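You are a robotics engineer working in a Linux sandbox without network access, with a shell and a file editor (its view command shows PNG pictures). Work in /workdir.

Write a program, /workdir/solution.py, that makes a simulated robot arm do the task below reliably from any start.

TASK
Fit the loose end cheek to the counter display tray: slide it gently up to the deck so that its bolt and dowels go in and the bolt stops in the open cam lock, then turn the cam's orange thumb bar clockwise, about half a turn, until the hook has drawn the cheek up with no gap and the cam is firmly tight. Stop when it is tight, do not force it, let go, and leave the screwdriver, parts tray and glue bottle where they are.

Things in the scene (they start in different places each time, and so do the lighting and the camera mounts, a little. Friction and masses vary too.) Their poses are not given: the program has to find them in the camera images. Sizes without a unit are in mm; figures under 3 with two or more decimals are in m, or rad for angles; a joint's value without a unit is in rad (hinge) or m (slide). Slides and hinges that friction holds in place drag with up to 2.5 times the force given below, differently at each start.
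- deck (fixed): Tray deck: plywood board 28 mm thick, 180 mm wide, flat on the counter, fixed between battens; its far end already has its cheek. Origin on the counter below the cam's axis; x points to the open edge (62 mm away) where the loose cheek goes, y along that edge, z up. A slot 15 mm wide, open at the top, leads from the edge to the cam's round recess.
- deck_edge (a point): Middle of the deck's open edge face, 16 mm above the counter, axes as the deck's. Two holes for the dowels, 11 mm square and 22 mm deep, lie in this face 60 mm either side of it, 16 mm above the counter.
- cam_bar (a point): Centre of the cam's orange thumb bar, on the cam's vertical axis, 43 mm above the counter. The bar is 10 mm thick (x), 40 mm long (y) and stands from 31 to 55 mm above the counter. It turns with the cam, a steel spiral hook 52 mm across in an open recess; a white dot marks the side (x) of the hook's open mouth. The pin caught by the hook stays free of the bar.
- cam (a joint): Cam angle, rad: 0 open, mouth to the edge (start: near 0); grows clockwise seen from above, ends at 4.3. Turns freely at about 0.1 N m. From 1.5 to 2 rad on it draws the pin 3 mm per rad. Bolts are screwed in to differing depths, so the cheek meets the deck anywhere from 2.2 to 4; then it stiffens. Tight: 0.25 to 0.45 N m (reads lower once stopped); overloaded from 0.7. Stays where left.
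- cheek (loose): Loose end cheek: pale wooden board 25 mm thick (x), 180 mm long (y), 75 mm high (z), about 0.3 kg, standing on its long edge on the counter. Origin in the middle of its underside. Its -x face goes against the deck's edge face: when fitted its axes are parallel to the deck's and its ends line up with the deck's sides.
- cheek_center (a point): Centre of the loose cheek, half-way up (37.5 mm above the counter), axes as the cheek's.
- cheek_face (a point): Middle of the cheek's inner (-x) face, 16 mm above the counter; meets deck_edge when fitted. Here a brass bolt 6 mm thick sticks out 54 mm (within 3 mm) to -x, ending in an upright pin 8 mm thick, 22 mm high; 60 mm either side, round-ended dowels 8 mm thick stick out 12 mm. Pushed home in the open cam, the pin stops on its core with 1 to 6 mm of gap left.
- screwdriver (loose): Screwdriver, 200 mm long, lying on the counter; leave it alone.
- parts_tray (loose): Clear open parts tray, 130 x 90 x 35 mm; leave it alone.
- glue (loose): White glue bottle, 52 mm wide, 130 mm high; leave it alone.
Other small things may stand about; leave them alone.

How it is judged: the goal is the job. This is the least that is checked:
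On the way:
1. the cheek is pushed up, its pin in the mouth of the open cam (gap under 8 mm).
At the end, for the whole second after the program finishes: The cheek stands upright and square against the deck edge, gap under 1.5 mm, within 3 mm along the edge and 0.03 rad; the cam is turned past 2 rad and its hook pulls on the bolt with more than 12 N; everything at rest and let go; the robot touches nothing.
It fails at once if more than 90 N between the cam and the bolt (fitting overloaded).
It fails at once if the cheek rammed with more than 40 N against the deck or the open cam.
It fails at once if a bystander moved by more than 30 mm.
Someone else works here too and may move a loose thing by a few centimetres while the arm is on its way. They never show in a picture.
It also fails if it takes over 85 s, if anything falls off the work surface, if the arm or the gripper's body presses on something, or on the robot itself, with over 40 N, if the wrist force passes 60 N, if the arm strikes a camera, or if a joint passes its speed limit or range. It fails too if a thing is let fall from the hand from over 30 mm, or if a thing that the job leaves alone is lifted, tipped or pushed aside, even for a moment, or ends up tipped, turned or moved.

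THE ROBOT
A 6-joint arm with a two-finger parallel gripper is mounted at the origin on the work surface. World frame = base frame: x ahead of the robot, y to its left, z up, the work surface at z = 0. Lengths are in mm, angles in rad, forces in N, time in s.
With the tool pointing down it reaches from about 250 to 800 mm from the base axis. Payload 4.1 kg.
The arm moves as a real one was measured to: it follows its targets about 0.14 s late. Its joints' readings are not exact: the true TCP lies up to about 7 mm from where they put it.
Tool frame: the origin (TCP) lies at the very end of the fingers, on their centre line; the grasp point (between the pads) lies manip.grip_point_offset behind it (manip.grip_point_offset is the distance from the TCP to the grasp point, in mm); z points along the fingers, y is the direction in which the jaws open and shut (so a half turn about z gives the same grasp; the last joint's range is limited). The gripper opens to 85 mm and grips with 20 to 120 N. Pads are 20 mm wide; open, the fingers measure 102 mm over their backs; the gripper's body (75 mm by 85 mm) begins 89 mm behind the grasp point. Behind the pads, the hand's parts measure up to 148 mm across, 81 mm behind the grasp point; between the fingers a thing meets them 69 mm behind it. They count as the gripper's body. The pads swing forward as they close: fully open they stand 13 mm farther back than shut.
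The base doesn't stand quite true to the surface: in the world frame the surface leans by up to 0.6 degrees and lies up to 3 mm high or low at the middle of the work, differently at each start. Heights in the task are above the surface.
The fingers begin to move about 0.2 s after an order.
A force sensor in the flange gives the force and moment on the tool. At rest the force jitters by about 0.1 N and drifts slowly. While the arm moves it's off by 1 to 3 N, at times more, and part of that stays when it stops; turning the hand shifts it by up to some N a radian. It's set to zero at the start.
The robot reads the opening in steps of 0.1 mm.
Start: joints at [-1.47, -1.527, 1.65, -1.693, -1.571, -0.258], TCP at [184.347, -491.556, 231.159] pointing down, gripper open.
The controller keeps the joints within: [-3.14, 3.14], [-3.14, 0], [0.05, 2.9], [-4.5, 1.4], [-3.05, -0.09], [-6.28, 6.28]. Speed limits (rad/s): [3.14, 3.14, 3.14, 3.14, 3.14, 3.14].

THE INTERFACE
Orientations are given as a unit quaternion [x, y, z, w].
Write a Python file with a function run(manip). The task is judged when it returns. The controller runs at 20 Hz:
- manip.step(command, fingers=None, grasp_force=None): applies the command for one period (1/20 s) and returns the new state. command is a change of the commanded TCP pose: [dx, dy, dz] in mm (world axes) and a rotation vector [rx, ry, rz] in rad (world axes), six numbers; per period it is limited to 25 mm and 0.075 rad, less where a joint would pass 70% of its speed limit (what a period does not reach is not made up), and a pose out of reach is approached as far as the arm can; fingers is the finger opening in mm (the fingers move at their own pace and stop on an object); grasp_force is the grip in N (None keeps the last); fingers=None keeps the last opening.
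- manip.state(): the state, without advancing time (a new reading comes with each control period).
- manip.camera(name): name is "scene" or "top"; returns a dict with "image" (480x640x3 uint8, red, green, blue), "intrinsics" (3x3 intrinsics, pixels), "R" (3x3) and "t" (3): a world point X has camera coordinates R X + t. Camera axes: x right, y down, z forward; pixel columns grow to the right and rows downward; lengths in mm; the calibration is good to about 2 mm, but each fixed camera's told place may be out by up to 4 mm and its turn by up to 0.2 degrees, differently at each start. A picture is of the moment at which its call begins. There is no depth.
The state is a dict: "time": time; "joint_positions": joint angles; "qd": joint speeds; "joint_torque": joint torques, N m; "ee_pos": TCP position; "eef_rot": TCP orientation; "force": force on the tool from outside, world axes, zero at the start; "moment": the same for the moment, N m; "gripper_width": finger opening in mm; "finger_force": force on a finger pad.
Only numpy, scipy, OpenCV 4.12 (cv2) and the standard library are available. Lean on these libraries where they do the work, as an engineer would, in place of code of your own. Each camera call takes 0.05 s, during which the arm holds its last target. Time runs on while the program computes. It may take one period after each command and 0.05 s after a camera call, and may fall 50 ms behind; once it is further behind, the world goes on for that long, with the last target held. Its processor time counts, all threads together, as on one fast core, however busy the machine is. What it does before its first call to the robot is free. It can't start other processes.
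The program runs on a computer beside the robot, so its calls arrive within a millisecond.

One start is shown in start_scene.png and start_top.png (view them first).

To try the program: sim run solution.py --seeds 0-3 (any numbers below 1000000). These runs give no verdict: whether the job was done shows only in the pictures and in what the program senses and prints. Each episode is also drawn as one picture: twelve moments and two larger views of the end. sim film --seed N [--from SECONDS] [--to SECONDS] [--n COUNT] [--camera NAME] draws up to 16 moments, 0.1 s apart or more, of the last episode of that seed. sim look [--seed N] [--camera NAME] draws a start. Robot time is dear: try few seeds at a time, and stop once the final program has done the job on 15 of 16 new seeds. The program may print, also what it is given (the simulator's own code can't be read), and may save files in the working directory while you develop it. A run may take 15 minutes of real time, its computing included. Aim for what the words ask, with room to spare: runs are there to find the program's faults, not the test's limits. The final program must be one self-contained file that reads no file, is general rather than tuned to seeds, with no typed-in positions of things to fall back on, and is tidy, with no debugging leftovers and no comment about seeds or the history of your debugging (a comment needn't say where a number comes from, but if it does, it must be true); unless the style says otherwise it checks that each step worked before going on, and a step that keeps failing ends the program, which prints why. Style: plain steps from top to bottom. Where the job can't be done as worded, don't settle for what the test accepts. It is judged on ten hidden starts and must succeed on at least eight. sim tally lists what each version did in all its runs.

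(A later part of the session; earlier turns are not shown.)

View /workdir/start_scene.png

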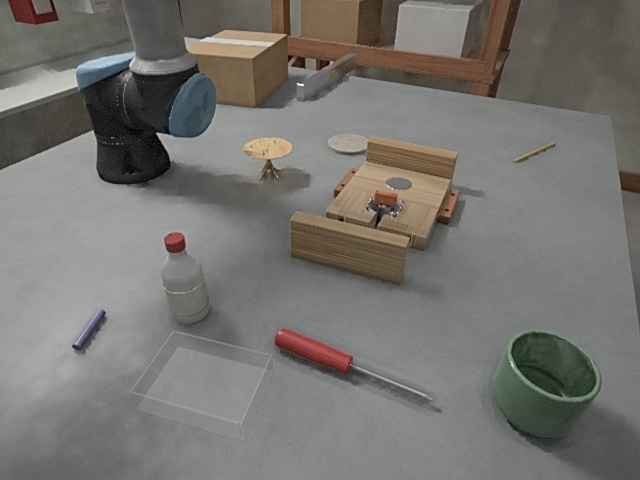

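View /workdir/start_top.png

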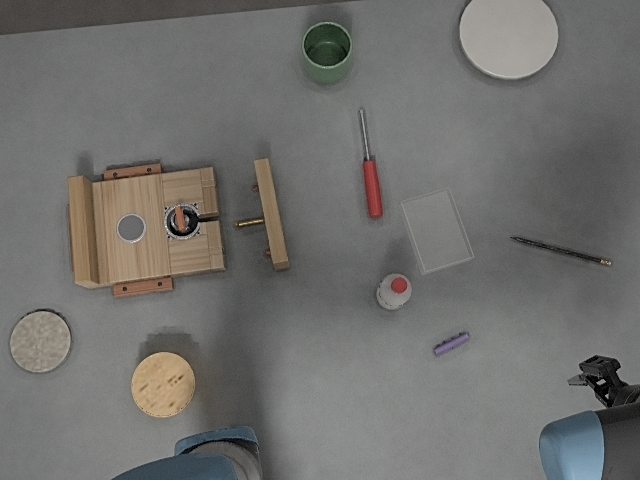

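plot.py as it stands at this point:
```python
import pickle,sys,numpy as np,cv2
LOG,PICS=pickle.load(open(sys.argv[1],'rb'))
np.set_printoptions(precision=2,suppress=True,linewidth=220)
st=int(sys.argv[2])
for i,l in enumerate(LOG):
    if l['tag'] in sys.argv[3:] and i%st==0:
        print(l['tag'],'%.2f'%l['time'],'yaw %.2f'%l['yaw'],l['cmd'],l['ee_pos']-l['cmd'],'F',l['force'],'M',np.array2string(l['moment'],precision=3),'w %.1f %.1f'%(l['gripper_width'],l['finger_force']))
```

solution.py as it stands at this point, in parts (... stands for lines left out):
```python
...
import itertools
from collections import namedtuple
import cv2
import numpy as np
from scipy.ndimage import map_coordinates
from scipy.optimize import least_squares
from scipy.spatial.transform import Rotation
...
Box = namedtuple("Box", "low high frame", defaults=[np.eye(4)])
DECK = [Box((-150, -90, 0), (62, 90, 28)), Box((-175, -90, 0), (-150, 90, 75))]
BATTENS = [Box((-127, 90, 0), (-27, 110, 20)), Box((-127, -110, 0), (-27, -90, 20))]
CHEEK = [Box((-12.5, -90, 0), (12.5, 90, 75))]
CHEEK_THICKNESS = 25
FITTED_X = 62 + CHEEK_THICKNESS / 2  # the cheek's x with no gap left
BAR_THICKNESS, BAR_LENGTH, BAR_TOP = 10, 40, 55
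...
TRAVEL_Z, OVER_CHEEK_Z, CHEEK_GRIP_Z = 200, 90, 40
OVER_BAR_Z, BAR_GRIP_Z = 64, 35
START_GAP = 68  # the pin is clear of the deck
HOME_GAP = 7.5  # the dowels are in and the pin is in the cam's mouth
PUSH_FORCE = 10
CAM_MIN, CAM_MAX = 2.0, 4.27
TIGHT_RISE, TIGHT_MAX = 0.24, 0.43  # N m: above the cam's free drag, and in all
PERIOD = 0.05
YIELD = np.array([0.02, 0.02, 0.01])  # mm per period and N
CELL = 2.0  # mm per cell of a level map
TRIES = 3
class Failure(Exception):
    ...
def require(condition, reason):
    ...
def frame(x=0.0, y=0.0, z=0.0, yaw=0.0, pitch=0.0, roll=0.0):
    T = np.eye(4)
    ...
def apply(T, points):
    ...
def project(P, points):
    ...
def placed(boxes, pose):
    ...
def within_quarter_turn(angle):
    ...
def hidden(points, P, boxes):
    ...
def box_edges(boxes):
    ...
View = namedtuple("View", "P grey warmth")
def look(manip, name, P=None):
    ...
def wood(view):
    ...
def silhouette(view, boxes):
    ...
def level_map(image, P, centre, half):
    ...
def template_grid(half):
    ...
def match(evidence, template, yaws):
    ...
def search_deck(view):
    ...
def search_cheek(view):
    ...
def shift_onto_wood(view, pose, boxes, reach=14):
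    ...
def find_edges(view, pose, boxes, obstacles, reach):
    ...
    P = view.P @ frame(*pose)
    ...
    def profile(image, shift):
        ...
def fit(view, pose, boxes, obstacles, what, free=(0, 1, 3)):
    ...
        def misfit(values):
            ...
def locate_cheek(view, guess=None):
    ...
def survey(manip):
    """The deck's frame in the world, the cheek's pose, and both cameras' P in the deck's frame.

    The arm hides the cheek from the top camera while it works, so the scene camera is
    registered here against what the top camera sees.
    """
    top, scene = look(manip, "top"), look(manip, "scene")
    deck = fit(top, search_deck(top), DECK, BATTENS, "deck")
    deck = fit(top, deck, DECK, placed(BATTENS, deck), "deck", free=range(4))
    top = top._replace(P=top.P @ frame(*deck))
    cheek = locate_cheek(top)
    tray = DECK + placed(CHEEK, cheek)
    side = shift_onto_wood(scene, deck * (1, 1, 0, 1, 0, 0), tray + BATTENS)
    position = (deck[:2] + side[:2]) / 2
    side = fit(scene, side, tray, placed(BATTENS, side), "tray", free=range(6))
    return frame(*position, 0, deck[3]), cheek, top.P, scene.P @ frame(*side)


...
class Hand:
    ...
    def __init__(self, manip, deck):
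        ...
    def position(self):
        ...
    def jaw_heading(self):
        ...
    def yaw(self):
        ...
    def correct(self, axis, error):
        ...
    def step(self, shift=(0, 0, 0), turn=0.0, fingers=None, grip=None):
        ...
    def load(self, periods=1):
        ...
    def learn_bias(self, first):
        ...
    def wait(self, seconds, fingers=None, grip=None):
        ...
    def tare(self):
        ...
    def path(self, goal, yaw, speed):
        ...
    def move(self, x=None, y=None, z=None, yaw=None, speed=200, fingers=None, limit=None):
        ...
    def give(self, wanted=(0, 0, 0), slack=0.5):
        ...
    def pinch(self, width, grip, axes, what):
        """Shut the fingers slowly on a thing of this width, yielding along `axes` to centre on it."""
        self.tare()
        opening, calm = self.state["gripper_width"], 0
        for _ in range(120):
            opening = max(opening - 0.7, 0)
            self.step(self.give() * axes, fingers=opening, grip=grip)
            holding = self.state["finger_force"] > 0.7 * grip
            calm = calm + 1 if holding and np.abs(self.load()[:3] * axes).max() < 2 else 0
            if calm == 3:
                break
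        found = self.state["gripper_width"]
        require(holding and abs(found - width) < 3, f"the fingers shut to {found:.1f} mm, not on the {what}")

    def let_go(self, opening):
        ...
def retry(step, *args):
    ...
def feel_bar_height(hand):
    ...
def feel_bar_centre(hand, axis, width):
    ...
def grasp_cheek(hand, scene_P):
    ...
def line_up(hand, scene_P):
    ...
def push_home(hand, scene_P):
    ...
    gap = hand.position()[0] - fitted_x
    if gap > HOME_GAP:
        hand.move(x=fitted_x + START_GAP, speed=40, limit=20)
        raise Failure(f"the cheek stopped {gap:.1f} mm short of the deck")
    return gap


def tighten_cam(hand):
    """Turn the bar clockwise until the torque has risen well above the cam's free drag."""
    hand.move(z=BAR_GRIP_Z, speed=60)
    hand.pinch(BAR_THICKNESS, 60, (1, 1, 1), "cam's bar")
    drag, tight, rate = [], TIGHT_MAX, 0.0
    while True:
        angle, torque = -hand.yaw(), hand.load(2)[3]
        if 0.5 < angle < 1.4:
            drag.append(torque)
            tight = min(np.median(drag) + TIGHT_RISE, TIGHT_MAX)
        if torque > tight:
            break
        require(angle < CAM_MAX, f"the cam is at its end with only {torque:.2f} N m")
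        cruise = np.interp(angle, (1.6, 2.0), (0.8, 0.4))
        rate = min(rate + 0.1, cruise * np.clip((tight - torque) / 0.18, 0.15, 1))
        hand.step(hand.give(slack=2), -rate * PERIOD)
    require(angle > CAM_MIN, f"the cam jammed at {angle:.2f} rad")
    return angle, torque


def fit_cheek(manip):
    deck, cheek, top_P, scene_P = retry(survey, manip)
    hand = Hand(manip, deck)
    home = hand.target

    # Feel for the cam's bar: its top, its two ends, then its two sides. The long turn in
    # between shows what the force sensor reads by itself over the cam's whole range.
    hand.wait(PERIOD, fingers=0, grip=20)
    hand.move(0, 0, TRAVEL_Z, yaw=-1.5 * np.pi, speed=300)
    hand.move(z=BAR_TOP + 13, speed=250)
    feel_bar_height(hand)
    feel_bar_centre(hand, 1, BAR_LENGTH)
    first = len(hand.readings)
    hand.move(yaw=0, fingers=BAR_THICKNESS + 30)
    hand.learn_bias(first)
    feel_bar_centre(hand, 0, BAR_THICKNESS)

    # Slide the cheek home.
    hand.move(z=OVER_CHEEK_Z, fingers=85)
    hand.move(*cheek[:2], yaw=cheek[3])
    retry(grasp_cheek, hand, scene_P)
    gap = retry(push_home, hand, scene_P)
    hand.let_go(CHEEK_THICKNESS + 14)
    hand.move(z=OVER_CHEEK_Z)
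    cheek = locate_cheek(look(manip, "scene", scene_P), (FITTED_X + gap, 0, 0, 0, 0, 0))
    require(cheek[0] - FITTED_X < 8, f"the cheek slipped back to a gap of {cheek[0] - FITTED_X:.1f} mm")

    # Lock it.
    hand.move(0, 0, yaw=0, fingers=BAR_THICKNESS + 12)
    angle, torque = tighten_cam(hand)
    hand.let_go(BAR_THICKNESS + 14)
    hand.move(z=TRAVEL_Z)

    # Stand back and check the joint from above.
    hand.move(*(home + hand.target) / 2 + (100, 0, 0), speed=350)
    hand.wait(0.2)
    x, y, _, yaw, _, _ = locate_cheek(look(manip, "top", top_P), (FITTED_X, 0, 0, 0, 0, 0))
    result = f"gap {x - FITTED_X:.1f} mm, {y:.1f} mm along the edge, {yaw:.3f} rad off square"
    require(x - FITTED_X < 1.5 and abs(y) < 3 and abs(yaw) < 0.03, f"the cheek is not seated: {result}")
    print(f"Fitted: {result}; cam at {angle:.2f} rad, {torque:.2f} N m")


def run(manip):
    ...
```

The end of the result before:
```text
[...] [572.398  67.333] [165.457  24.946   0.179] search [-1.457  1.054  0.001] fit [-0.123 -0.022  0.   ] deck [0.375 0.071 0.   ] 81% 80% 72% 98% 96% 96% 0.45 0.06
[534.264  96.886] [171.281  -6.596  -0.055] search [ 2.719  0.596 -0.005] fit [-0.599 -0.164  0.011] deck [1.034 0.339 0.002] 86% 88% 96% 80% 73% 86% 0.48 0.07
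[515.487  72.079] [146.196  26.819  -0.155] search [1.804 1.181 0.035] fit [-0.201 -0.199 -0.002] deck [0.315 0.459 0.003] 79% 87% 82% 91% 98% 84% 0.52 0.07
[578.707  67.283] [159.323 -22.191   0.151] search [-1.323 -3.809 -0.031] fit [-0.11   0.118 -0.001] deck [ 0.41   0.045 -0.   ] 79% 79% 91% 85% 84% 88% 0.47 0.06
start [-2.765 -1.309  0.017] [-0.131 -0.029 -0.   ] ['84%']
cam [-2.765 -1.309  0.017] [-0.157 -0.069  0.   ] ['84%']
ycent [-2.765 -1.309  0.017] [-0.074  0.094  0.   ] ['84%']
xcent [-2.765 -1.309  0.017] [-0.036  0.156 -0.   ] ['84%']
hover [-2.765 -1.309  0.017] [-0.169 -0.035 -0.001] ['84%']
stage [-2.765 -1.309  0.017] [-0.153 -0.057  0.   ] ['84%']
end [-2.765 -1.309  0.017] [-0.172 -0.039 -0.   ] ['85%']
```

```bash
cd /workdir; python3 - <<'E'
s=open('solution.py').read()
s=s.replace('''    deck = fit(top, search_deck(top), DECK, BATTENS, "deck")
''','''    deck = search_deck(top)
    deck = fit(top, deck, DECK, placed(BATTENS, deck), "deck")
''')
open('solution.py','w').write(s)
E
cat > wrap.py <<'E'

import pickle, sys, time
LOG=[]; PICS=[]
_step=Hand.step
def step(self,*a,**k):
    _step(self,*a,**k)
    f=sys._getframe(1); names=[]
    while f and f.f_code.co_name!='run': names.append(f.f_code.co_name); f=f.f_back
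    tag='/'.join(n for n in names[::-1] if n not in('fit_cheek','retry','wait','move','w'))or'move'
    LOG.append(dict(t=self.state['time'],tag=tag,pos=self.position(),target=self.target.copy(),yaw=self.yaw(),load=self.load(),w=self.state['gripper_width'],ff=self.state['finger_force'],q=self.state['joint_positions']))
Hand.step=step
_lc=locate_cheek
def locate_cheek(v,g=None):
    PICS.append((v.P,v.grey.astype(np.float16),v.warmth.astype(np.float16),g))
    r=_lc(v,g); print('  t %.1f cheek'%(LOG[-1]['t'] if LOG else 0),np.round(r[[0,1,3]],3), 'hand',np.round(LOG[-1]['pos'],1) if LOG else '', round(LOG[-1]['yaw'],3) if LOG else ''); return r
_c=Hand.correct
def correct(self,a,e): print('  correct',a,round(e,1)); _c(self,a,e)
Hand.correct=correct
_run=run
def run(m):
    try: _run(m)
    finally:
        n='logs/%d.pkl'%(time.time_ns()//1000%10**10); pickle.dump((LOG,PICS),open(n,'wb')); print(n)
        for tag in ('push_home','push_home/line_up','grasp_cheek/pinch','feel_bar_centre/pinch','tighten_cam'):
            L=np.array([l['load'] for l in LOG if l['tag']==tag])
            if len(L): print('  ',tag,len(L),'min',np.round(L.min(0),2),'max',np.round(L.max(0),2))
        L=[l for l in LOG if l['tag']=='push_home']
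        if L: print('   push y drift',round(L[-1]['pos'][1]-L[0]['pos'][1],2),'z',round(L[-1]['pos'][2]-L[0]['pos'][2],2))
        L=[l['load'][3] for l in LOG if l['tag']=='tighten_cam' and .5<-l['yaw']<1.4]
        if L: print('   drag',round(np.median(L),3))
E
cat > dev.sh <<'E'
cat solution.py wrap.py > dev.py; sim run dev.py --seeds $1
E
cat > plot.py <<'E'
import pickle,sys,numpy as np
LOG,PICS=pickle.load(open(sys.argv[1],'rb'))
np.set_printoptions(precision=2,suppress=True,linewidth=220)
st=int(sys.argv[2]); last=None
for i,l in enumerate(LOG):
    if len(sys.argv)==3 and l['tag']!=last: print('%.2f'%l['t'],l['tag'])
    last=l['tag']
    if l['tag'] in sys.argv[3:] and i%st==0:
        print(l['tag'],'%.2f'%l['t'],'yaw %.3f'%l['yaw'],l['pos'],l['load'][:3],'%.3f'%l['load'][3],'w %.1f %.1f'%(l['w'],l['ff']))
E
sh dev.sh 0; f=$(ls -t logs/*|head -1); python3 plot.py $f 1; python3 plot.py $f 4 push_home push_home/line_up;  python3 plot.py $f 3 tighten_cam
```

```text
seed 0: ran (46.41 s, 0.31 s of it while the program computed)
  peaks (forces smoothed over 0.04 s; joint_speed as a share of its limit): {'wrist_N': 18.18, 'joint_speed': 0.58}
  printed:
      t 0.0 cheek [1.68765e+02 2.53090e+01 1.03000e-01] hand  
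      correct 2 -0.3
      correct 1 -2.2
      correct 0 3.7
      t 24.2 cheek [1.68527e+02 2.52190e+01 1.01000e-01] hand [168.8  25.3  80.9] 0.103
      t 28.7 cheek [1.68684e+02 2.52880e+01 1.02000e-01] hand [168.1  25.2  40.4] 0.101
      t 30.9 cheek [ 1.43062e+02  7.45000e-01 -1.00000e-03] hand [142.4   0.5  40.6] -0.0
      t 31.7 cheek [ 1.42329e+02 -2.40000e-02  0.00000e+00] hand [141.7  -0.3  40.6] 0.0
      t 41.0 cheek [ 7.8258e+01  6.6000e-02 -6.0000e-03] hand [76.9 -0.4 82. ] 0.0
    Stopped: the fingers shut to 5.9 mm, not on the cam's bar
    logs/2588120012.pkl
       push_home 166 min [ 1.59 -0.99 -0.08 -0.01] max [10.59  3.06  4.69  0.06]
       push_home/line_up 55 min [-0.83 -0.38 -0.89  0.02] max [2.8  3.48 2.65 0.1 ]
       grasp_cheek/pinch 34 min [-2.7  -3.58 -0.18 -0.  ] max [0.19 0.13 6.1  0.08]
       feel_bar_centre/pinch 121 min [ -1.09 -13.2   -2.34  -0.24] max [1.398e+01 2.910e+00 1.070e+01 1.000e-02]
       tighten_cam 25 min [-1.08 -0.51 -0.72 -0.01] max [0.29 0.69 0.48 0.01]
       push y drift -0.14 z 0.35
seed 0 drawn, picture: /workdir/pics/film_14_0.png
1 run
0.56 move
4.71 feel_bar_height/tare
5.06 feel_bar_height
7.56 feel_bar_centre/let_go
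8.26 feel_bar_centre
9.06 feel_bar_centre/pinch/tare
9.41 feel_bar_centre/pinch
12.46 feel_bar_centre/let_go
12.76 feel_bar_centre
13.21 move
17.16 feel_bar_centre/let_go
17.21 feel_bar_centre
18.01 feel_bar_centre/pinch/tare
18.36 feel_bar_centre/pinch
21.36 feel_bar_centre/let_go
21.66 feel_bar_centre
22.11 move
23.76 grasp_cheek/let_go
23.81 grasp_cheek
24.81 grasp_cheek/tare
25.16 grasp_cheek
26.71 grasp_cheek/pinch/tare
27.06 grasp_cheek/pinch
28.86 push_home/line_up
31.81 push_home
40.11 let_go
40.46 move
41.81 tighten_cam
43.06 tighten_cam/pinch/tare
43.41 tighten_cam/pinch
push_home/line_up 28.96 yaw 0.101 [168.05  25.15  40.41] [ 0.34  1.36 -0.89] 0.050 w 22.5 58.9
push_home/line_up 29.16 yaw 0.095 [166.78  23.83  40.43] [ 1.85  2.35 -0.11] 0.036 w 22.5 59.0
push_home/line_up 29.36 yaw 0.083 [163.72  20.92  40.43] [2.01 1.94 0.4 ] 0.029 w 22.5 59.0
push_home/line_up 29.56 yaw 0.069 [160.28  17.64  40.47] [1.69 1.87 0.25] 0.041 w 22.5 59.1
push_home/line_up 29.76 yaw 0.056 [156.82  14.33  40.49] [1.51 2.18 1.43] 0.057 w 22.5 59.1
push_home/line_up 29.96 yaw 0.042 [153.35  11.02  40.52] [1.78 2.63 1.33] 0.070 w 22.5 59.2
push_home/line_up 30.16 yaw 0.029 [149.89   7.69  40.55] [2.25 2.78 2.  ] 0.069 w 22.5 59.2
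push_home/line_up 30.36 yaw 0.015 [146.41   4.36  40.57] [2.63 3.06 1.59] 0.080 w 22.5 59.2
push_home/line_up 30.56 yaw 0.004 [143.56   1.63  40.59] [2.8  2.83 2.41] 0.089 w 22.5 59.3
push_home/line_up 30.76 yaw -0.000 [142.48   0.6   40.62] [2.37 2.9  2.51] 0.085 w 22.5 59.3
push_home/line_up 31.06 yaw -0.001 [142.37   0.49  40.61] [2.43 2.95 2.65] 0.068 w 22.5 59.3
push_home/line_up 31.26 yaw -0.000 [142.11   0.23  40.62] [1.77 3.14 2.2 ] 0.052 w 22.5 59.3
push_home/line_up 31.46 yaw 0.000 [141.79  -0.15  40.62] [1.57 3.09 2.22] 0.054 w 22.5 59.2
push_home/line_up 31.66 yaw 0.000 [141.71  -0.26  40.62] [1.52 3.16 1.97] 0.047 w 22.5 59.2
push_home 31.96 yaw 0.000 [141.13  -0.28  40.64] [4.37 0.31 4.34] 0.023 w 22.5 59.5
push_home 32.16 yaw 0.000 [138.85  -0.28  40.65] [4.9  0.12 3.54] 0.004 w 22.5 59.4
push_home 32.36 yaw 0.000 [136.39  -0.32  40.67] [4.63 0.16 2.95] 0.010 w 22.5 59.3
push_home 32.56 yaw 0.000 [133.97  -0.34  40.69] [ 3.76 -0.03  2.96] 0.007 w 22.5 59.3
push_home 32.76 yaw 0.000 [131.56  -0.36  40.7 ] [ 3.83 -0.03  2.96] 0.013 w 22.5 59.3
push_home 32.96 yaw 0.000 [129.14  -0.37  40.72] [4.44 0.07 2.  ] 0.010 w 22.5 59.2
push_home 33.16 yaw 0.000 [126.73  -0.38  40.73] [3.46 0.22 2.5 ] 0.010 w 22.5 59.2
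push_home 33.36 yaw 0.000 [124.32  -0.38  40.74] [3.61 0.33 2.47] 0.012 w 22.5 59.2
push_home 33.56 yaw 0.000 [121.92  -0.38  40.75] [4.14 0.22 2.21] 0.013 w 22.5 59.2
push_home 33.76 yaw 0.000 [119.52  -0.38  40.76] [3.71 0.04 2.12] 0.011 w 22.5 59.2
push_home 33.96 yaw 0.000 [117.12  -0.38  40.77] [4.03 0.07 2.49] 0.007 w 22.5 59.2
push_home 34.16 yaw 0.000 [114.72  -0.39  40.78] [ 4.06 -0.05  2.53] 0.003 w 22.5 59.2
push_home 34.36 yaw 0.000 [112.31  -0.39  40.79] [3.63 0.4  2.23] 0.005 w 22.5 59.2
push_home 34.56 yaw 0.000 [109.91  -0.39  40.81] [ 3.74 -0.41  2.21] 0.005 w 22.5 59.2
push_home 34.76 yaw 0.000 [107.51  -0.39  40.81] [3.59 0.36 2.53] 0.010 w 22.5 59.2
push_home 34.96 yaw 0.000 [105.1   -0.39  40.83] [3.99 0.23 2.02] 0.007 w 22.5 59.2
push_home 35.16 yaw 0.000 [102.71  -0.39  40.84] [3.98 0.44 1.95] 0.007 w 22.5 59.2
push_home 35.36 yaw 0.000 [100.32  -0.39  40.84] [ 3.96 -0.03  2.41] 0.012 w 22.5 59.2
push_home 35.56 yaw 0.000 [97.91 -0.39 40.85] [4.3  0.16 2.33] 0.010 w 22.5 59.2
push_home 35.76 yaw 0.000 [95.5  -0.4  40.86] [3.7  0.27 2.17] 0.013 w 22.5 59.2
push_home 35.96 yaw 0.000 [93.11 -0.39 40.88] [ 3.91 -0.12  2.46] 0.008 w 22.5 59.2
push_home 36.16 yaw 0.000 [90.73 -0.39 40.88] [ 3.74 -0.15  2.31] 0.010 w 22.5 59.2
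push_home 36.36 yaw 0.000 [88.84 -0.39 40.9 ] [ 3.81 -0.16  1.94] 0.006 w 22.5 59.2
push_home 36.56 yaw 0.000 [87.72 -0.4  40.9 ] [3.69 0.18 2.02] 0.006 w 22.5 59.2
push_home 36.76 yaw 0.000 [86.89 -0.4  40.9 ] [ 3.68 -0.14  2.27] 0.010 w 22.5 59.2
push_home 36.96 yaw 0.000 [86.09 -0.4  40.91] [3.49 0.06 2.38] 0.004 w 22.5 59.2
push_home 37.16 yaw 0.000 [85.28 -0.41 40.91] [ 3.67 -0.09  2.29] 0.009 w 22.5 59.2
push_home 37.36 yaw 0.000 [84.49 -0.41 40.91] [3.73 0.26 2.19] 0.012 w 22.5 59.2
push_home 37.56 yaw 0.000 [83.68 -0.41 40.91] [3.71 0.18 2.05] 0.003 w 22.5 59.2
push_home 37.76 yaw 0.000 [82.88 -0.41 40.92] [3.98 0.09 2.2 ] 0.008 w 22.5 59.2
push_home 37.96 yaw 0.000 [82.08 -0.41 40.92] [3.83 0.27 2.17] 0.005 w 22.5 59.2
push_home 38.16 yaw 0.000 [81.28 -0.41 40.92] [3.88 0.05 1.97] 0.001 w 22.5 59.2
push_home 38.36 yaw 0.000 [80.48 -0.41 40.94] [3.93 0.23 2.11] -0.001 w 22.5 59.2
push_home 38.56 yaw 0.000 [79.68 -0.41 40.93] [3.85 0.26 2.03] 0.010 w 22.5 59.2
push_home 38.76 yaw 0.000 [78.89 -0.41 40.94] [3.78 0.41 2.17] 0.010 w 22.5 59.2
push_home 38.96 yaw 0.000 [78.09 -0.42 40.94] [3.4  0.4  2.09] 0.008 w 22.5 59.2
push_home 39.16 yaw 0.000 [77.56 -0.4  40.95] [ 6.48 -0.57  2.53] 0.021 w 22.5 59.3
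push_home 39.36 yaw -0.000 [77.27 -0.4  40.97] [ 9.57 -0.99  2.88] 0.010 w 22.5 59.4
push_home 39.56 yaw -0.000 [77.18 -0.4  40.98] [10.59 -0.46  2.13] 0.017 w 22.5 59.3
push_home 39.76 yaw -0.000 [77.29 -0.39 40.99] [10.2  -0.03  1.69] 0.028 w 22.5 59.3
push_home 39.96 yaw -0.000 [77.45 -0.4  40.97] [7.04 0.88 0.12] 0.005 w 22.5 59.1
tighten_cam 41.86 yaw 0.000 [ 2.33  0.02 89.91] [-0.06 -0.39  0.1 ] -0.002 w 22.0 0.0
tighten_cam 42.01 yaw 0.000 [ 0.24  0.04 87.9 ] [0.01 0.27 0.06] -0.006 w 22.0 0.0
tighten_cam 42.16 yaw 0.000 [ 0.01  0.05 82.44] [0.03 0.3  0.14] 0.003 w 22.0 0.0
tighten_cam 42.31 yaw 0.000 [-0.01  0.04 74.39] [0.06 0.34 0.24] 0.001 w 22.0 0.0
tighten_cam 42.46 yaw 0.000 [-0.01  0.03 65.76] [ 0.19 -0.03 -0.41] -0.002 w 22.0 0.0
tighten_cam 42.61 yaw 0.000 [-0.01  0.03 57.08] [-0.22  0.02  0.4 ] -0.003 w 22.0 0.0
tighten_cam 42.76 yaw 0.000 [-0.01  0.02 48.4 ] [-0.19  0.11 -0.12] 0.004 w 22.0 0.0
tighten_cam 42.91 yaw 0.000 [-0.    0.01 40.82] [-0.63 -0.08 -0.72] 0.000 w 22.0 0.0
```

```bash
cd /workdir; python3 - <<'E'
s=open('solution.py').read()
s=s.replace('''        found = self.state["gripper_width"]
        require(holding and abs(found - width) < 3, f"the fingers shut to {found:.1f} mm, not on the {what}")
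''','''        found = self.state["gripper_width"]  # reads low under load, as the fingers flex
        require(holding and width - 6.5 < found < width + 2.5,
                f"the fingers shut to {found:.1f} mm, not on the {what}")
''')
open('solution.py','w').write(s)
E
sed -i '2i np.set_printoptions(suppress=True)' wrap.py
sh dev.sh 0; f=$(ls -t logs/*|head -1); python3 plot.py $f 3 tighten_cam/pinch;  python3 plot.py $f 2 tighten_cam let_go | tail -n +18
```

```text
seed 0: ran (56.04 s, 0.44 s of it while the program computed)
  peaks (forces smoothed over 0.04 s; joint_speed as a share of its limit): {'wrist_N': 18.17, 'joint_speed': 0.58}
  printed:
      t 0.0 cheek [168.765  25.309   0.103] hand  
      correct 2 -0.3
      correct 1 -2.2
      correct 0 3.7
      t 24.3 cheek [168.508  25.24    0.102] hand [168.8  25.3  80.9] 0.103
      t 28.8 cheek [168.636  25.286   0.101] hand [168.1  25.2  40.4] 0.102
      t 30.9 cheek [143.108   0.814  -0.001] hand [142.4   0.5  40.6] 0.0
      t 31.7 cheek [142.338  -0.05    0.001] hand [141.7  -0.3  40.6] 0.001
      t 41.0 cheek [78.28   0.004 -0.007] hand [76.9 -0.4 82. ] 0.001
      t 54.6 cheek [73.977 -1.421  0.005] hand [ 419.  -102.4  215.5] -3.182
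    Fitted: gap -0.5 mm, -1.4 mm along the edge, 0.005 rad off square; cam at 3.17 rad, 0.43 N m
    logs/2649035343.pkl
       push_home 166 min [ 1.58 -0.91 -0.14 -0.01] max [10.58  3.44  4.56  0.07]
       push_home/line_up 55 min [-0.72 -0.19 -0.96  0.02] max [2.68 3.54 2.66 0.09]
       grasp_cheek/pinch 34 min [-2.55 -3.6  -0.23 -0.  ] max [0.16 0.22 6.18 0.07]
       feel_bar_centre/pinch 120 min [ -0.94 -13.09  -2.28  -0.23] max [14.06  3.14 10.11  0.01]
       tighten_cam 151 min [-0.82 -0.76 -0.93 -0.16] max [1.59 3.54 3.14 0.44]
       push y drift -0.12 z 0.35
       drag 0.199
seed 0 drawn, picture: /workdir/pics/film_15_0.png
1 run
tighten_cam/pinch 43.49 yaw 0.000 [-0.01 -0.   35.01] [-0.16  0.06  0.08] -0.006 w 22.0 0.0
tighten_cam/pinch 43.64 yaw 0.000 [ 0. -0. 35.] [-0.15  0.08  0.25] -0.000 w 22.0 0.0
tighten_cam/pinch 43.79 yaw 0.000 [ 0. -0. 35.] [-0.07  0.    0.07] -0.004 w 20.0 0.0
tighten_cam/pinch 43.94 yaw 0.000 [-0.    0.   35.01] [-0.03 -0.07  0.13] -0.002 w 17.8 0.0
tighten_cam/pinch 44.09 yaw -0.000 [-0.    0.   35.01] [-0.21  0.01  0.03] -0.001 w 15.8 0.0
tighten_cam/pinch 44.24 yaw 0.000 [-0.    0.   35.01] [-0.   -0.06  0.33] 0.001 w 13.6 0.0
tighten_cam/pinch 44.39 yaw 0.000 [-0.    0.   35.01] [-0.14  0.1  -0.1 ] -0.000 w 11.6 0.0
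tighten_cam/pinch 44.54 yaw -0.000 [ 0.01  0.02 35.05] [ 0.29 -0.58  1.06] -0.171 w 9.7 10.4
tighten_cam/pinch 44.69 yaw -0.000 [ 0.01  0.03 35.13] [ 0.38 -1.46  2.69] -0.178 w 8.0 30.5
tighten_cam/pinch 44.84 yaw -0.000 [ 0.01  0.02 35.24] [ 0.41 -1.71  3.3 ] -0.182 w 6.4 53.7
tighten_cam/pinch 44.99 yaw -0.000 [ 0.03 -0.01 35.28] [ 0.42 -0.5   1.96] -0.169 w 5.9 59.2
tighten_cam 45.19 yaw -0.002 [ 0.02 -0.03 35.3 ] [0.58 0.45 0.82] -0.122 w 5.9 59.0
tighten_cam 45.29 yaw -0.014 [ 0.03 -0.03 35.29] [ 0.09 -0.07  0.68] 0.207 w 5.9 59.1
tighten_cam 45.39 yaw -0.043 [ 0.02 -0.04 35.29] [0.52 0.39 0.75] 0.190 w 5.9 59.1
tighten_cam 45.49 yaw -0.092 [ 0.02 -0.04 35.29] [1.19 0.57 0.62] 0.214 w 5.9 59.1
tighten_cam 45.59 yaw -0.160 [ 0.03 -0.03 35.29] [0.57 0.66 0.57] 0.211 w 5.9 59.1
tighten_cam 45.69 yaw -0.236 [ 0.03 -0.03 35.29] [ 0.67 -0.1   0.84] 0.211 w 5.9 59.1
tighten_cam 45.79 yaw -0.315 [ 0.04 -0.03 35.29] [0.69 0.36 1.16] 0.204 w 5.9 59.1
tighten_cam 45.89 yaw -0.395 [ 0.04 -0.03 35.29] [1.01 0.69 0.32] 0.215 w 5.9 59.1
tighten_cam 45.99 yaw -0.475 [ 0.04 -0.03 35.3 ] [0.58 0.54 0.5 ] 0.208 w 5.9 59.1
tighten_cam 46.09 yaw -0.555 [ 0.04 -0.03 35.3 ] [0.93 0.33 0.78] 0.208 w 5.9 59.1
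tighten_cam 46.19 yaw -0.635 [ 0.06 -0.04 35.3 ] [0.85 0.3  0.7 ] 0.201 w 5.9 59.1
tighten_cam 46.29 yaw -0.715 [ 0.06 -0.04 35.3 ] [0.6  0.81 0.43] 0.204 w 5.9 59.1
tighten_cam 46.39 yaw -0.795 [ 0.08 -0.05 35.3 ] [ 0.18 -0.24  0.98] 0.198 w 5.9 59.1
tighten_cam 46.49 yaw -0.875 [ 0.07 -0.06 35.3 ] [-0.81  0.05  0.63] 0.203 w 5.9 59.2
tighten_cam 46.59 yaw -0.955 [ 0.08 -0.06 35.3 ] [0.8  0.7  2.39] 0.196 w 5.9 59.2
tighten_cam 46.69 yaw -1.035 [ 0.08 -0.07 35.29] [ 0.45 -0.32  1.52] 0.195 w 5.9 59.2
tighten_cam 46.79 yaw -1.115 [ 0.09 -0.07 35.3 ] [ 0.28 -0.2   2.12] 0.194 w 5.9 59.2
tighten_cam 46.89 yaw -1.195 [ 0.09 -0.08 35.3 ] [-0.21 -0.2   2.33] 0.198 w 5.9 59.2
tighten_cam 46.99 yaw -1.275 [ 0.09 -0.09 35.31] [ 0.17 -0.06  1.43] 0.194 w 5.9 59.2
tighten_cam 47.09 yaw -1.355 [ 0.09 -0.09 35.3 ] [ 0.   -0.55  3.14] 0.197 w 5.9 59.2
tighten_cam 47.19 yaw -1.435 [ 0.1  -0.1  35.31] [0.18 0.19 1.74] 0.202 w 5.9 59.2
tighten_cam 47.29 yaw -1.515 [ 0.1  -0.11 35.31] [0.71 0.24 1.9 ] 0.214 w 5.9 59.2
tighten_cam 47.39 yaw -1.595 [ 0.09 -0.11 35.31] [0.19 0.13 2.25] 0.225 w 5.9 59.2
tighten_cam 47.49 yaw -1.675 [ 0.09 -0.11 35.32] [1.   0.15 1.99] 0.221 w 5.9 59.2
tighten_cam 47.59 yaw -1.753 [ 0.09 -0.13 35.31] [0.83 0.07 2.63] 0.221 w 5.9 59.2
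tighten_cam 47.69 yaw -1.825 [ 0.09 -0.14 35.31] [0.26 0.24 2.25] 0.236 w 5.9 59.3
tighten_cam 47.79 yaw -1.890 [ 0.09 -0.13 35.31] [0.3  0.51 1.88] 0.250 w 5.9 59.3
tighten_cam 47.89 yaw -1.948 [ 0.09 -0.14 35.32] [-0.48  1.13  1.96] 0.245 w 5.9 59.3
tighten_cam 47.99 yaw -2.000 [ 0.09 -0.14 35.32] [-0.1   0.95  2.22] 0.241 w 5.9 59.3
tighten_cam 48.09 yaw -2.046 [ 0.08 -0.15 35.32] [0.43 0.53 1.52] 0.258 w 5.9 59.3
tighten_cam 48.19 yaw -2.087 [ 0.08 -0.15 35.31] [0.54 0.65 1.78] 0.231 w 5.9 59.3
tighten_cam 48.29 yaw -2.127 [ 0.08 -0.15 35.32] [0.46 0.64 1.99] 0.235 w 5.9 59.3
tighten_cam 48.39 yaw -2.167 [-0.01 -0.08 35.3 ] [-0.79  1.86  0.46] 0.239 w 5.9 59.3
tighten_cam 48.49 yaw -2.207 [-0.01 -0.07 35.3 ] [-0.46  1.71  0.82] 0.251 w 5.9 59.3
tighten_cam 48.59 yaw -2.247 [ 0.01 -0.07 35.3 ] [0.31 1.79 0.81] 0.271 w 5.9 59.3
tighten_cam 48.69 yaw -2.286 [ 0.01 -0.06 35.3 ] [-0.11  2.28  0.74] 0.271 w 5.9 59.4
tighten_cam 48.79 yaw -2.322 [ 0.01 -0.05 35.3 ] [-0.27  1.49  0.13] 0.266 w 5.9 59.4
tighten_cam 48.89 yaw -2.358 [ 0.01 -0.05 35.31] [-0.1   2.03  0.4 ] 0.268 w 5.9 59.4
tighten_cam 48.99 yaw -2.394 [ 0.01 -0.05 35.3 ] [0.37 2.4  0.64] 0.268 w 5.9 59.4
tighten_cam 49.09 yaw -2.430 [ 0.01 -0.05 35.3 ] [0.35 2.07 0.83] 0.265 w 5.9 59.4
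tighten_cam 49.19 yaw -2.466 [ 0.01 -0.04 35.3 ] [-0.3   1.25  0.69] 0.257 w 5.9 59.4
tighten_cam 49.29 yaw -2.503 [ 0.01 -0.03 35.3 ] [-0.31  1.92  1.  ] 0.267 w 5.9 59.4
tighten_cam 49.39 yaw -2.540 [ 0.01 -0.03 35.3 ] [0.01 1.99 0.74] 0.273 w 5.9 59.4
tighten_cam 49.49 yaw -2.577 [ 0.01 -0.04 35.3 ] [0.27 1.91 0.77] 0.275 w 5.9 59.4
tighten_cam 49.59 yaw -2.612 [ 0.01 -0.03 35.3 ] [-0.74  1.84  0.89] 0.266 w 5.9 59.4
tighten_cam 49.69 yaw -2.647 [ 0.01 -0.03 35.3 ] [0.25 2.06 0.91] 0.272 w 5.9 59.4
tighten_cam 49.79 yaw -2.683 [ 0.02 -0.02 35.3 ] [-0.15  1.93  0.56] 0.274 w 5.9 59.4
tighten_cam 49.89 yaw -2.718 [ 0.02 -0.02 35.3 ] [-0.    2.32  0.71] 0.280 w 5.9 59.4
tighten_cam 49.99 yaw -2.752 [ 0.03 -0.02 35.29] [-0.05  2.25  0.51] 0.272 w 5.9 59.4
tighten_cam 50.09 yaw -2.787 [ 0.02 -0.01 35.3 ] [-0.48  2.62  0.08] 0.273 w 5.9 59.4
tighten_cam 50.19 yaw -2.821 [ 0.02  0.06 35.28] [ 0.06  2.65 -0.34] 0.273 w 5.9 59.3
tighten_cam 50.29 yaw -2.856 [ 0.03  0.08 35.29] [ 0.13  2.99 -0.33] 0.285 w 5.9 59.3
tighten_cam 50.39 yaw -2.890 [ 0.03  0.1  35.3 ] [ 0.18  2.52 -0.12] 0.273 w 5.9 59.4
tighten_cam 50.49 yaw -2.923 [ 0.04  0.11 35.29] [ 0.45  1.8  -0.12] 0.291 w 5.9 59.4
tighten_cam 50.59 yaw -2.957 [ 0.05  0.1  35.28] [0.47 1.87 0.33] 0.288 w 5.9 59.4
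tighten_cam 50.69 yaw -2.989 [ 0.05  0.12 35.29] [0.13 2.11 0.17] 0.286 w 5.9 59.4
tighten_cam 50.79 yaw -3.021 [ 0.06  0.11 35.28] [0.96 1.81 0.49] 0.293 w 5.9 59.4
tighten_cam 50.89 yaw -3.054 [ 0.06  0.12 35.28] [0.7  1.47 0.03] 0.293 w 5.9 59.4
tighten_cam 50.99 yaw -3.085 [ 0.08  0.12 35.28] [0.51 2.27 0.13] 0.313 w 5.9 59.4
tighten_cam 51.09 yaw -3.115 [ 0.11  0.14 35.28] [ 1.41  2.15 -0.39] 0.351 w 5.9 59.4
tighten_cam 51.19 yaw -3.141 [ 0.14  0.15 35.28] [1.57 2.31 0.19] 0.379 w 5.9 59.5
tighten_cam 51.29 yaw -3.160 [ 0.16  0.17 35.28] [1.33 2.06 0.75] 0.410 w 5.9 59.5
tighten_cam 51.39 yaw -3.171 [ 0.18  0.18 35.28] [1.59 2.47 0.14] 0.443 w 5.9 59.5
let_go 51.49 yaw -3.178 [ 0.19  0.19 35.29] [1.55 1.83 0.49] 0.424 w 5.9 59.6
let_go 51.59 yaw -3.181 [ 0.2   0.15 35.28] [1.64 2.12 0.62] 0.362 w 5.9 59.5
let_go 51.69 yaw -3.182 [ 0.05  0.07 35.21] [-0.05  0.12  0.35] -0.001 w 19.4 0.0
```

View /workdir/pics/film_15_0.png

```bash
cd /workdir; cat > probe.py <<'E'
_tc=tighten_cam
def tighten_cam(hand):
    r=_tc(hand); y0=hand.target_yaw
    hand.let_go(22); hand.wait(3)
    hand.pinch(10,60,(1,1,1),'bar')
    out=[]
    for n,d in ((16,-.003),(90,.004)):
        for i in range(n):
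            hand.step(hand.give(slack=2),d)
            if i%3==0: out.append('%.3f:%.2f'%(y0-hand.yaw(),hand.load(2)[3]))
    print('   probe',r,*out)
    raise Failure('probe done')
E
cat solution.py wrap.py probe.py > dev.py; sim run dev.py --seeds 1-3
```

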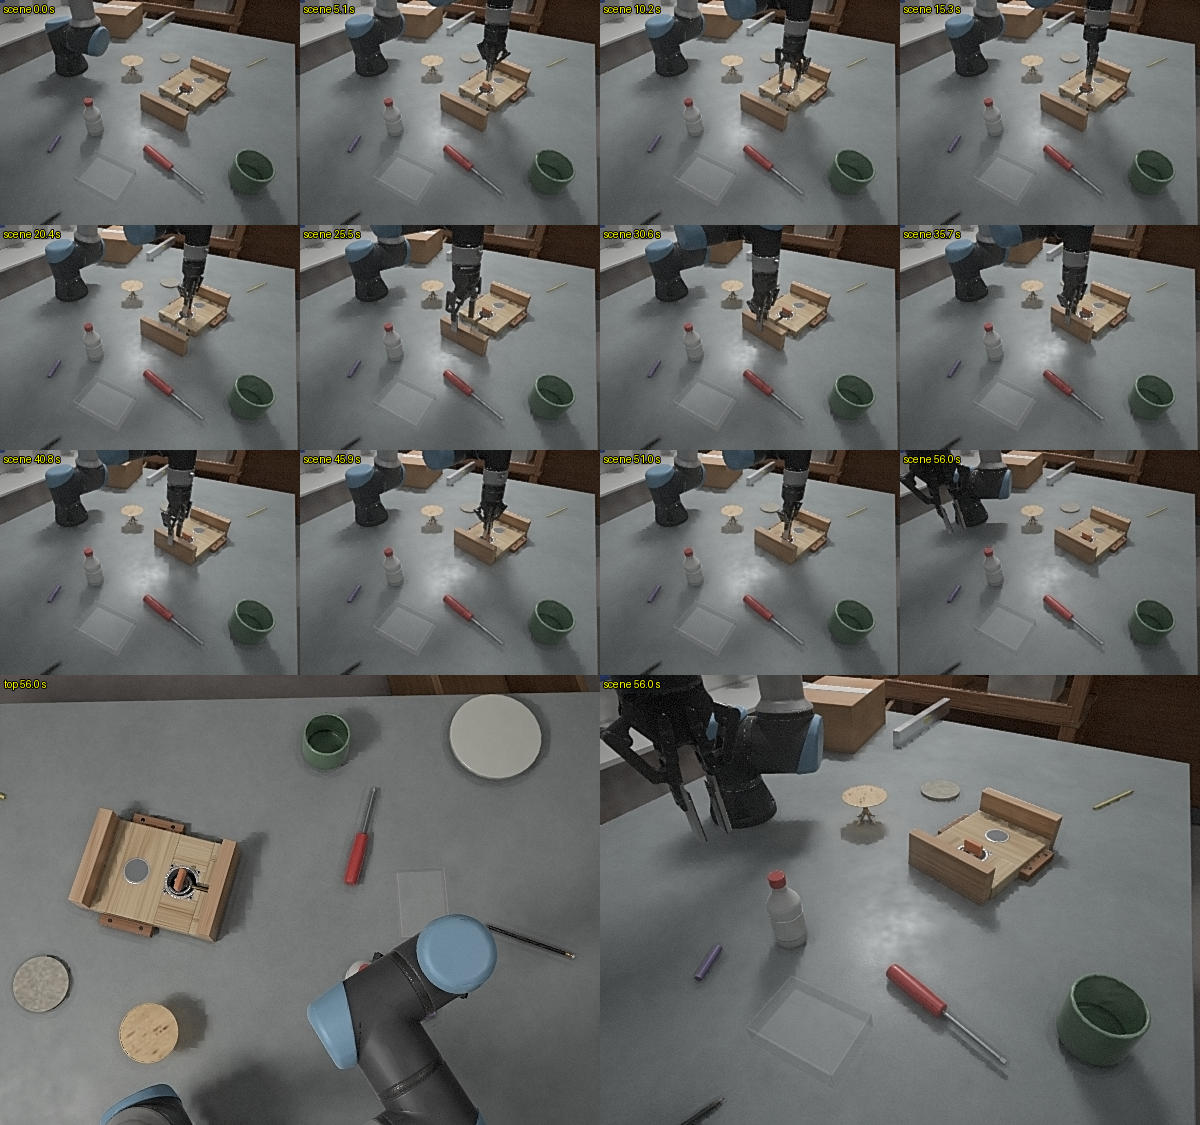

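```text
seed 1: ran (62.22 s, 0.37 s of it while the program computed)
  peaks (forces smoothed over 0.04 s; joint_speed as a share of its limit): {'wrist_N': 10.01, 'joint_speed': 0.62}
  printed:
      t 0.0 cheek [152.674  -3.935  -0.039] hand  
      correct 2 -4.6
      correct 1 -0.4
      correct 0 -0.3
      t 23.6 cheek [151.724  -3.876  -0.057] hand [152.7  -3.9  80.9] -0.039
      t 28.1 cheek [151.279  -3.74   -0.064] hand [151.7  -3.8  40.4] -0.057
      t 29.2 cheek [144.474  -0.313   0.015] hand [143.3  -0.2  40.4] 0.006
      t 30.0 cheek [142.636   0.127   0.007] hand [141.3   0.2  40.4] -0.008
      t 39.2 cheek [78.497  0.749  0.007] hand [76.4  0.4 81.9] -0.008
       probe (np.float64(3.162518791949478), np.float64(0.40331889296151285)) -0.000:0.31 0.005:0.33 0.013:0.37 0.022:0.42 0.031:0.45 0.040:0.49 0.043:0.50 0.040:0.43 0.030:0.22 0.018:0.15 0.007:0.09 -0.005:0.03 -0.017:-0.02 -0.029:-0.08 -0.041:-0.13 -0.053:-0.18 -0.065:-0.22 -0.077:-0.21 -0.089:-0.23 -0.101:-0.22 -0.113:-0.21 -0.125:-0.20 -0.137:-0.19 -0.149:-0.17 -0.161:-0.17 -0.173:-0.15 -0.185:-0.15 -0.197:-0.14 -0.209:-0.13 -0.221:-0.13 -0.233:-0.13 -0.245:-0.14 -0.257:-0.13 -0.269:-0.13 -0.281:-0.13 -0.293:-0.13
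    Stopped: probe done
    logs/2727628291.pkl
       push_home 165 min [ 1.11 -1.   -0.37 -0.02] max [10.61  0.52  2.9   0.05]
       push_home/line_up 33 min [-0.08 -3.22 -1.68 -0.12] max [5.04 1.06 3.86 0.14]
       grasp_cheek/pinch 34 min [-1.19 -2.75 -0.17 -0.01] max [0.16 0.16 5.41 0.28]
       feel_bar_centre/pinch 106 min [-1.68 -4.52 -1.07 -0.01] max [0.83 2.47 6.83 0.14]
       tighten_cam 166 min [-0.69 -1.14 -0.94 -0.25] max [1.69 1.61 1.81 0.51]
       push y drift 0.1 z 0.14
seed 2: ran (63.13 s, 0.42 s of it while the program computed)
  peaks (forces smoothed over 0.04 s; joint_speed as a share of its limit): {'wrist_N': 24.1, 'joint_speed': 0.58}
  printed:
      t 0.0 cheek [162.445  13.702  -0.187] hand  
      correct 2 -3.1
      correct 1 -4.4
      correct 0 -0.1
      t 24.4 cheek [162.301  13.535  -0.191] hand [162.4  13.7  80.9] -0.187
      t 28.9 cheek [162.677  13.326  -0.195] hand [161.6  13.7  40.4] -0.191
      t 30.5 cheek [142.581  -0.064   0.001] hand [141.8   0.4  40.5] 0.003
      t 39.3 cheek [79.838  0.304  0.006] hand [78.7  0.3 82. ] 0.003
       probe (np.float64(3.610885974627961), np.float64(0.37842606719659383)) -0.000:0.31 0.005:0.32 0.013:0.36 0.022:0.39 0.031:0.43 0.040:0.36 0.043:0.34 0.041:0.29 0.030:0.08 0.019:0.03 0.007:-0.02 -0.005:-0.06 -0.017:-0.11 -0.029:-0.16 -0.041:-0.18 -0.053:-0.22 -0.065:-0.20 -0.077:-0.19 -0.089:-0.19 -0.101:-0.17 -0.113:-0.15 -0.125:-0.16 -0.137:-0.14 -0.149:-0.14 -0.161:-0.14 -0.173:-0.13 -0.185:-0.12 -0.197:-0.12 -0.209:-0.12 -0.221:-0.11 -0.233:-0.11 -0.245:-0.11 -0.257:-0.12 -0.269:-0.12 -0.281:-0.12 -0.293:-0.12
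    Stopped: probe done
    logs/2726526992.pkl
       push_home 156 min [ 2.26 -0.44  0.78 -0.07] max [10.86  1.85  2.95 -0.02]
       push_home/line_up 31 min [-0.73  1.32 -0.07 -0.08] max [ 3.03  2.17  1.7  -0.02]
       grasp_cheek/pinch 33 min [-4.3  -0.9  -0.16 -0.05] max [0.26 1.42 5.05 0.01]
       feel_bar_centre/pinch 117 min [ -0.89 -17.1   -4.86  -0.12] max [ 1.43  0.21 12.2   0.01]
       tighten_cam 166 min [-0.49 -1.25 -0.64 -0.23] max [1.75 1.49 1.99 0.44]
       push y drift -0.07 z 0.43
seed 3: ran (61.21 s, 0.41 s of it while the program computed)
  peaks (forces smoothed over 0.04 s; joint_speed as a share of its limit): {'wrist_N': 22.97, 'joint_speed': 0.59}
  printed:
      t 0.0 cheek [145.161  -4.738  -0.147] hand  
      correct 2 -5.6
      correct 1 -3.8
      correct 0 -3.4
      t 24.8 cheek [144.728  -4.796  -0.145] hand [145.2  -4.7  80.9] -0.147
      t 29.3 cheek [144.821  -4.854  -0.145] hand [144.6  -4.7  40.4] -0.145
      t 30.2 cheek [142.389  -0.09    0.   ] hand [142.4   0.   40.4] -0.001
      t 40.0 cheek [76.749  0.192  0.002] hand [75.9  0.2 81.9] 0.001
       probe (np.float64(2.8818170955357743), np.float64(0.42092638687032)) -0.000:0.32 0.005:0.35 0.013:0.39 0.022:0.43 0.031:0.47 0.040:0.45 0.043:0.40 0.041:0.35 0.030:0.11 0.019:0.03 0.007:-0.03 -0.005:-0.10 -0.017:-0.16 -0.029:-0.20 -0.041:-0.21 -0.053:-0.23 -0.065:-0.23 -0.077:-0.20 -0.089:-0.23 -0.101:-0.19 -0.113:-0.20 -0.125:-0.18 -0.137:-0.18 -0.149:-0.17 -0.161:-0.17 -0.173:-0.16 -0.185:-0.15 -0.197:-0.14 -0.209:-0.14 -0.221:-0.14 -0.233:-0.14 -0.245:-0.14 -0.257:-0.14 -0.269:-0.13 -0.281:-0.14 -0.293:-0.14
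    Stopped: probe done
    logs/2721192286.pkl
       push_home 176 min [ 0.84 -1.14 -0.04 -0.11] max [10.82  0.39  3.14 -0.  ]
       push_home/line_up 16 min [-0.12 -1.37  0.82 -0.11] max [ 1.25  0.26  1.86 -0.07]
       grasp_cheek/pinch 33 min [-1.65 -2.61 -0.15 -0.08] max [0.36 0.22 5.77 0.01]
       feel_bar_centre/pinch 124 min [-13.38 -16.85  -5.02  -0.01] max [ 1.21  4.22 11.86  0.18]
       tighten_cam 166 min [-1.49 -1.01 -0.32 -0.26] max [1.28 1.54 1.98 0.49]
       push y drift 0.08 z 0.2
seed 1 drawn, picture: /workdir/pics/film_18_1.png
seed 2 drawn, picture: /workdir/pics/film_18_2.png
seed 3 drawn, picture: /workdir/pics/film_18_3.png
3 run
```

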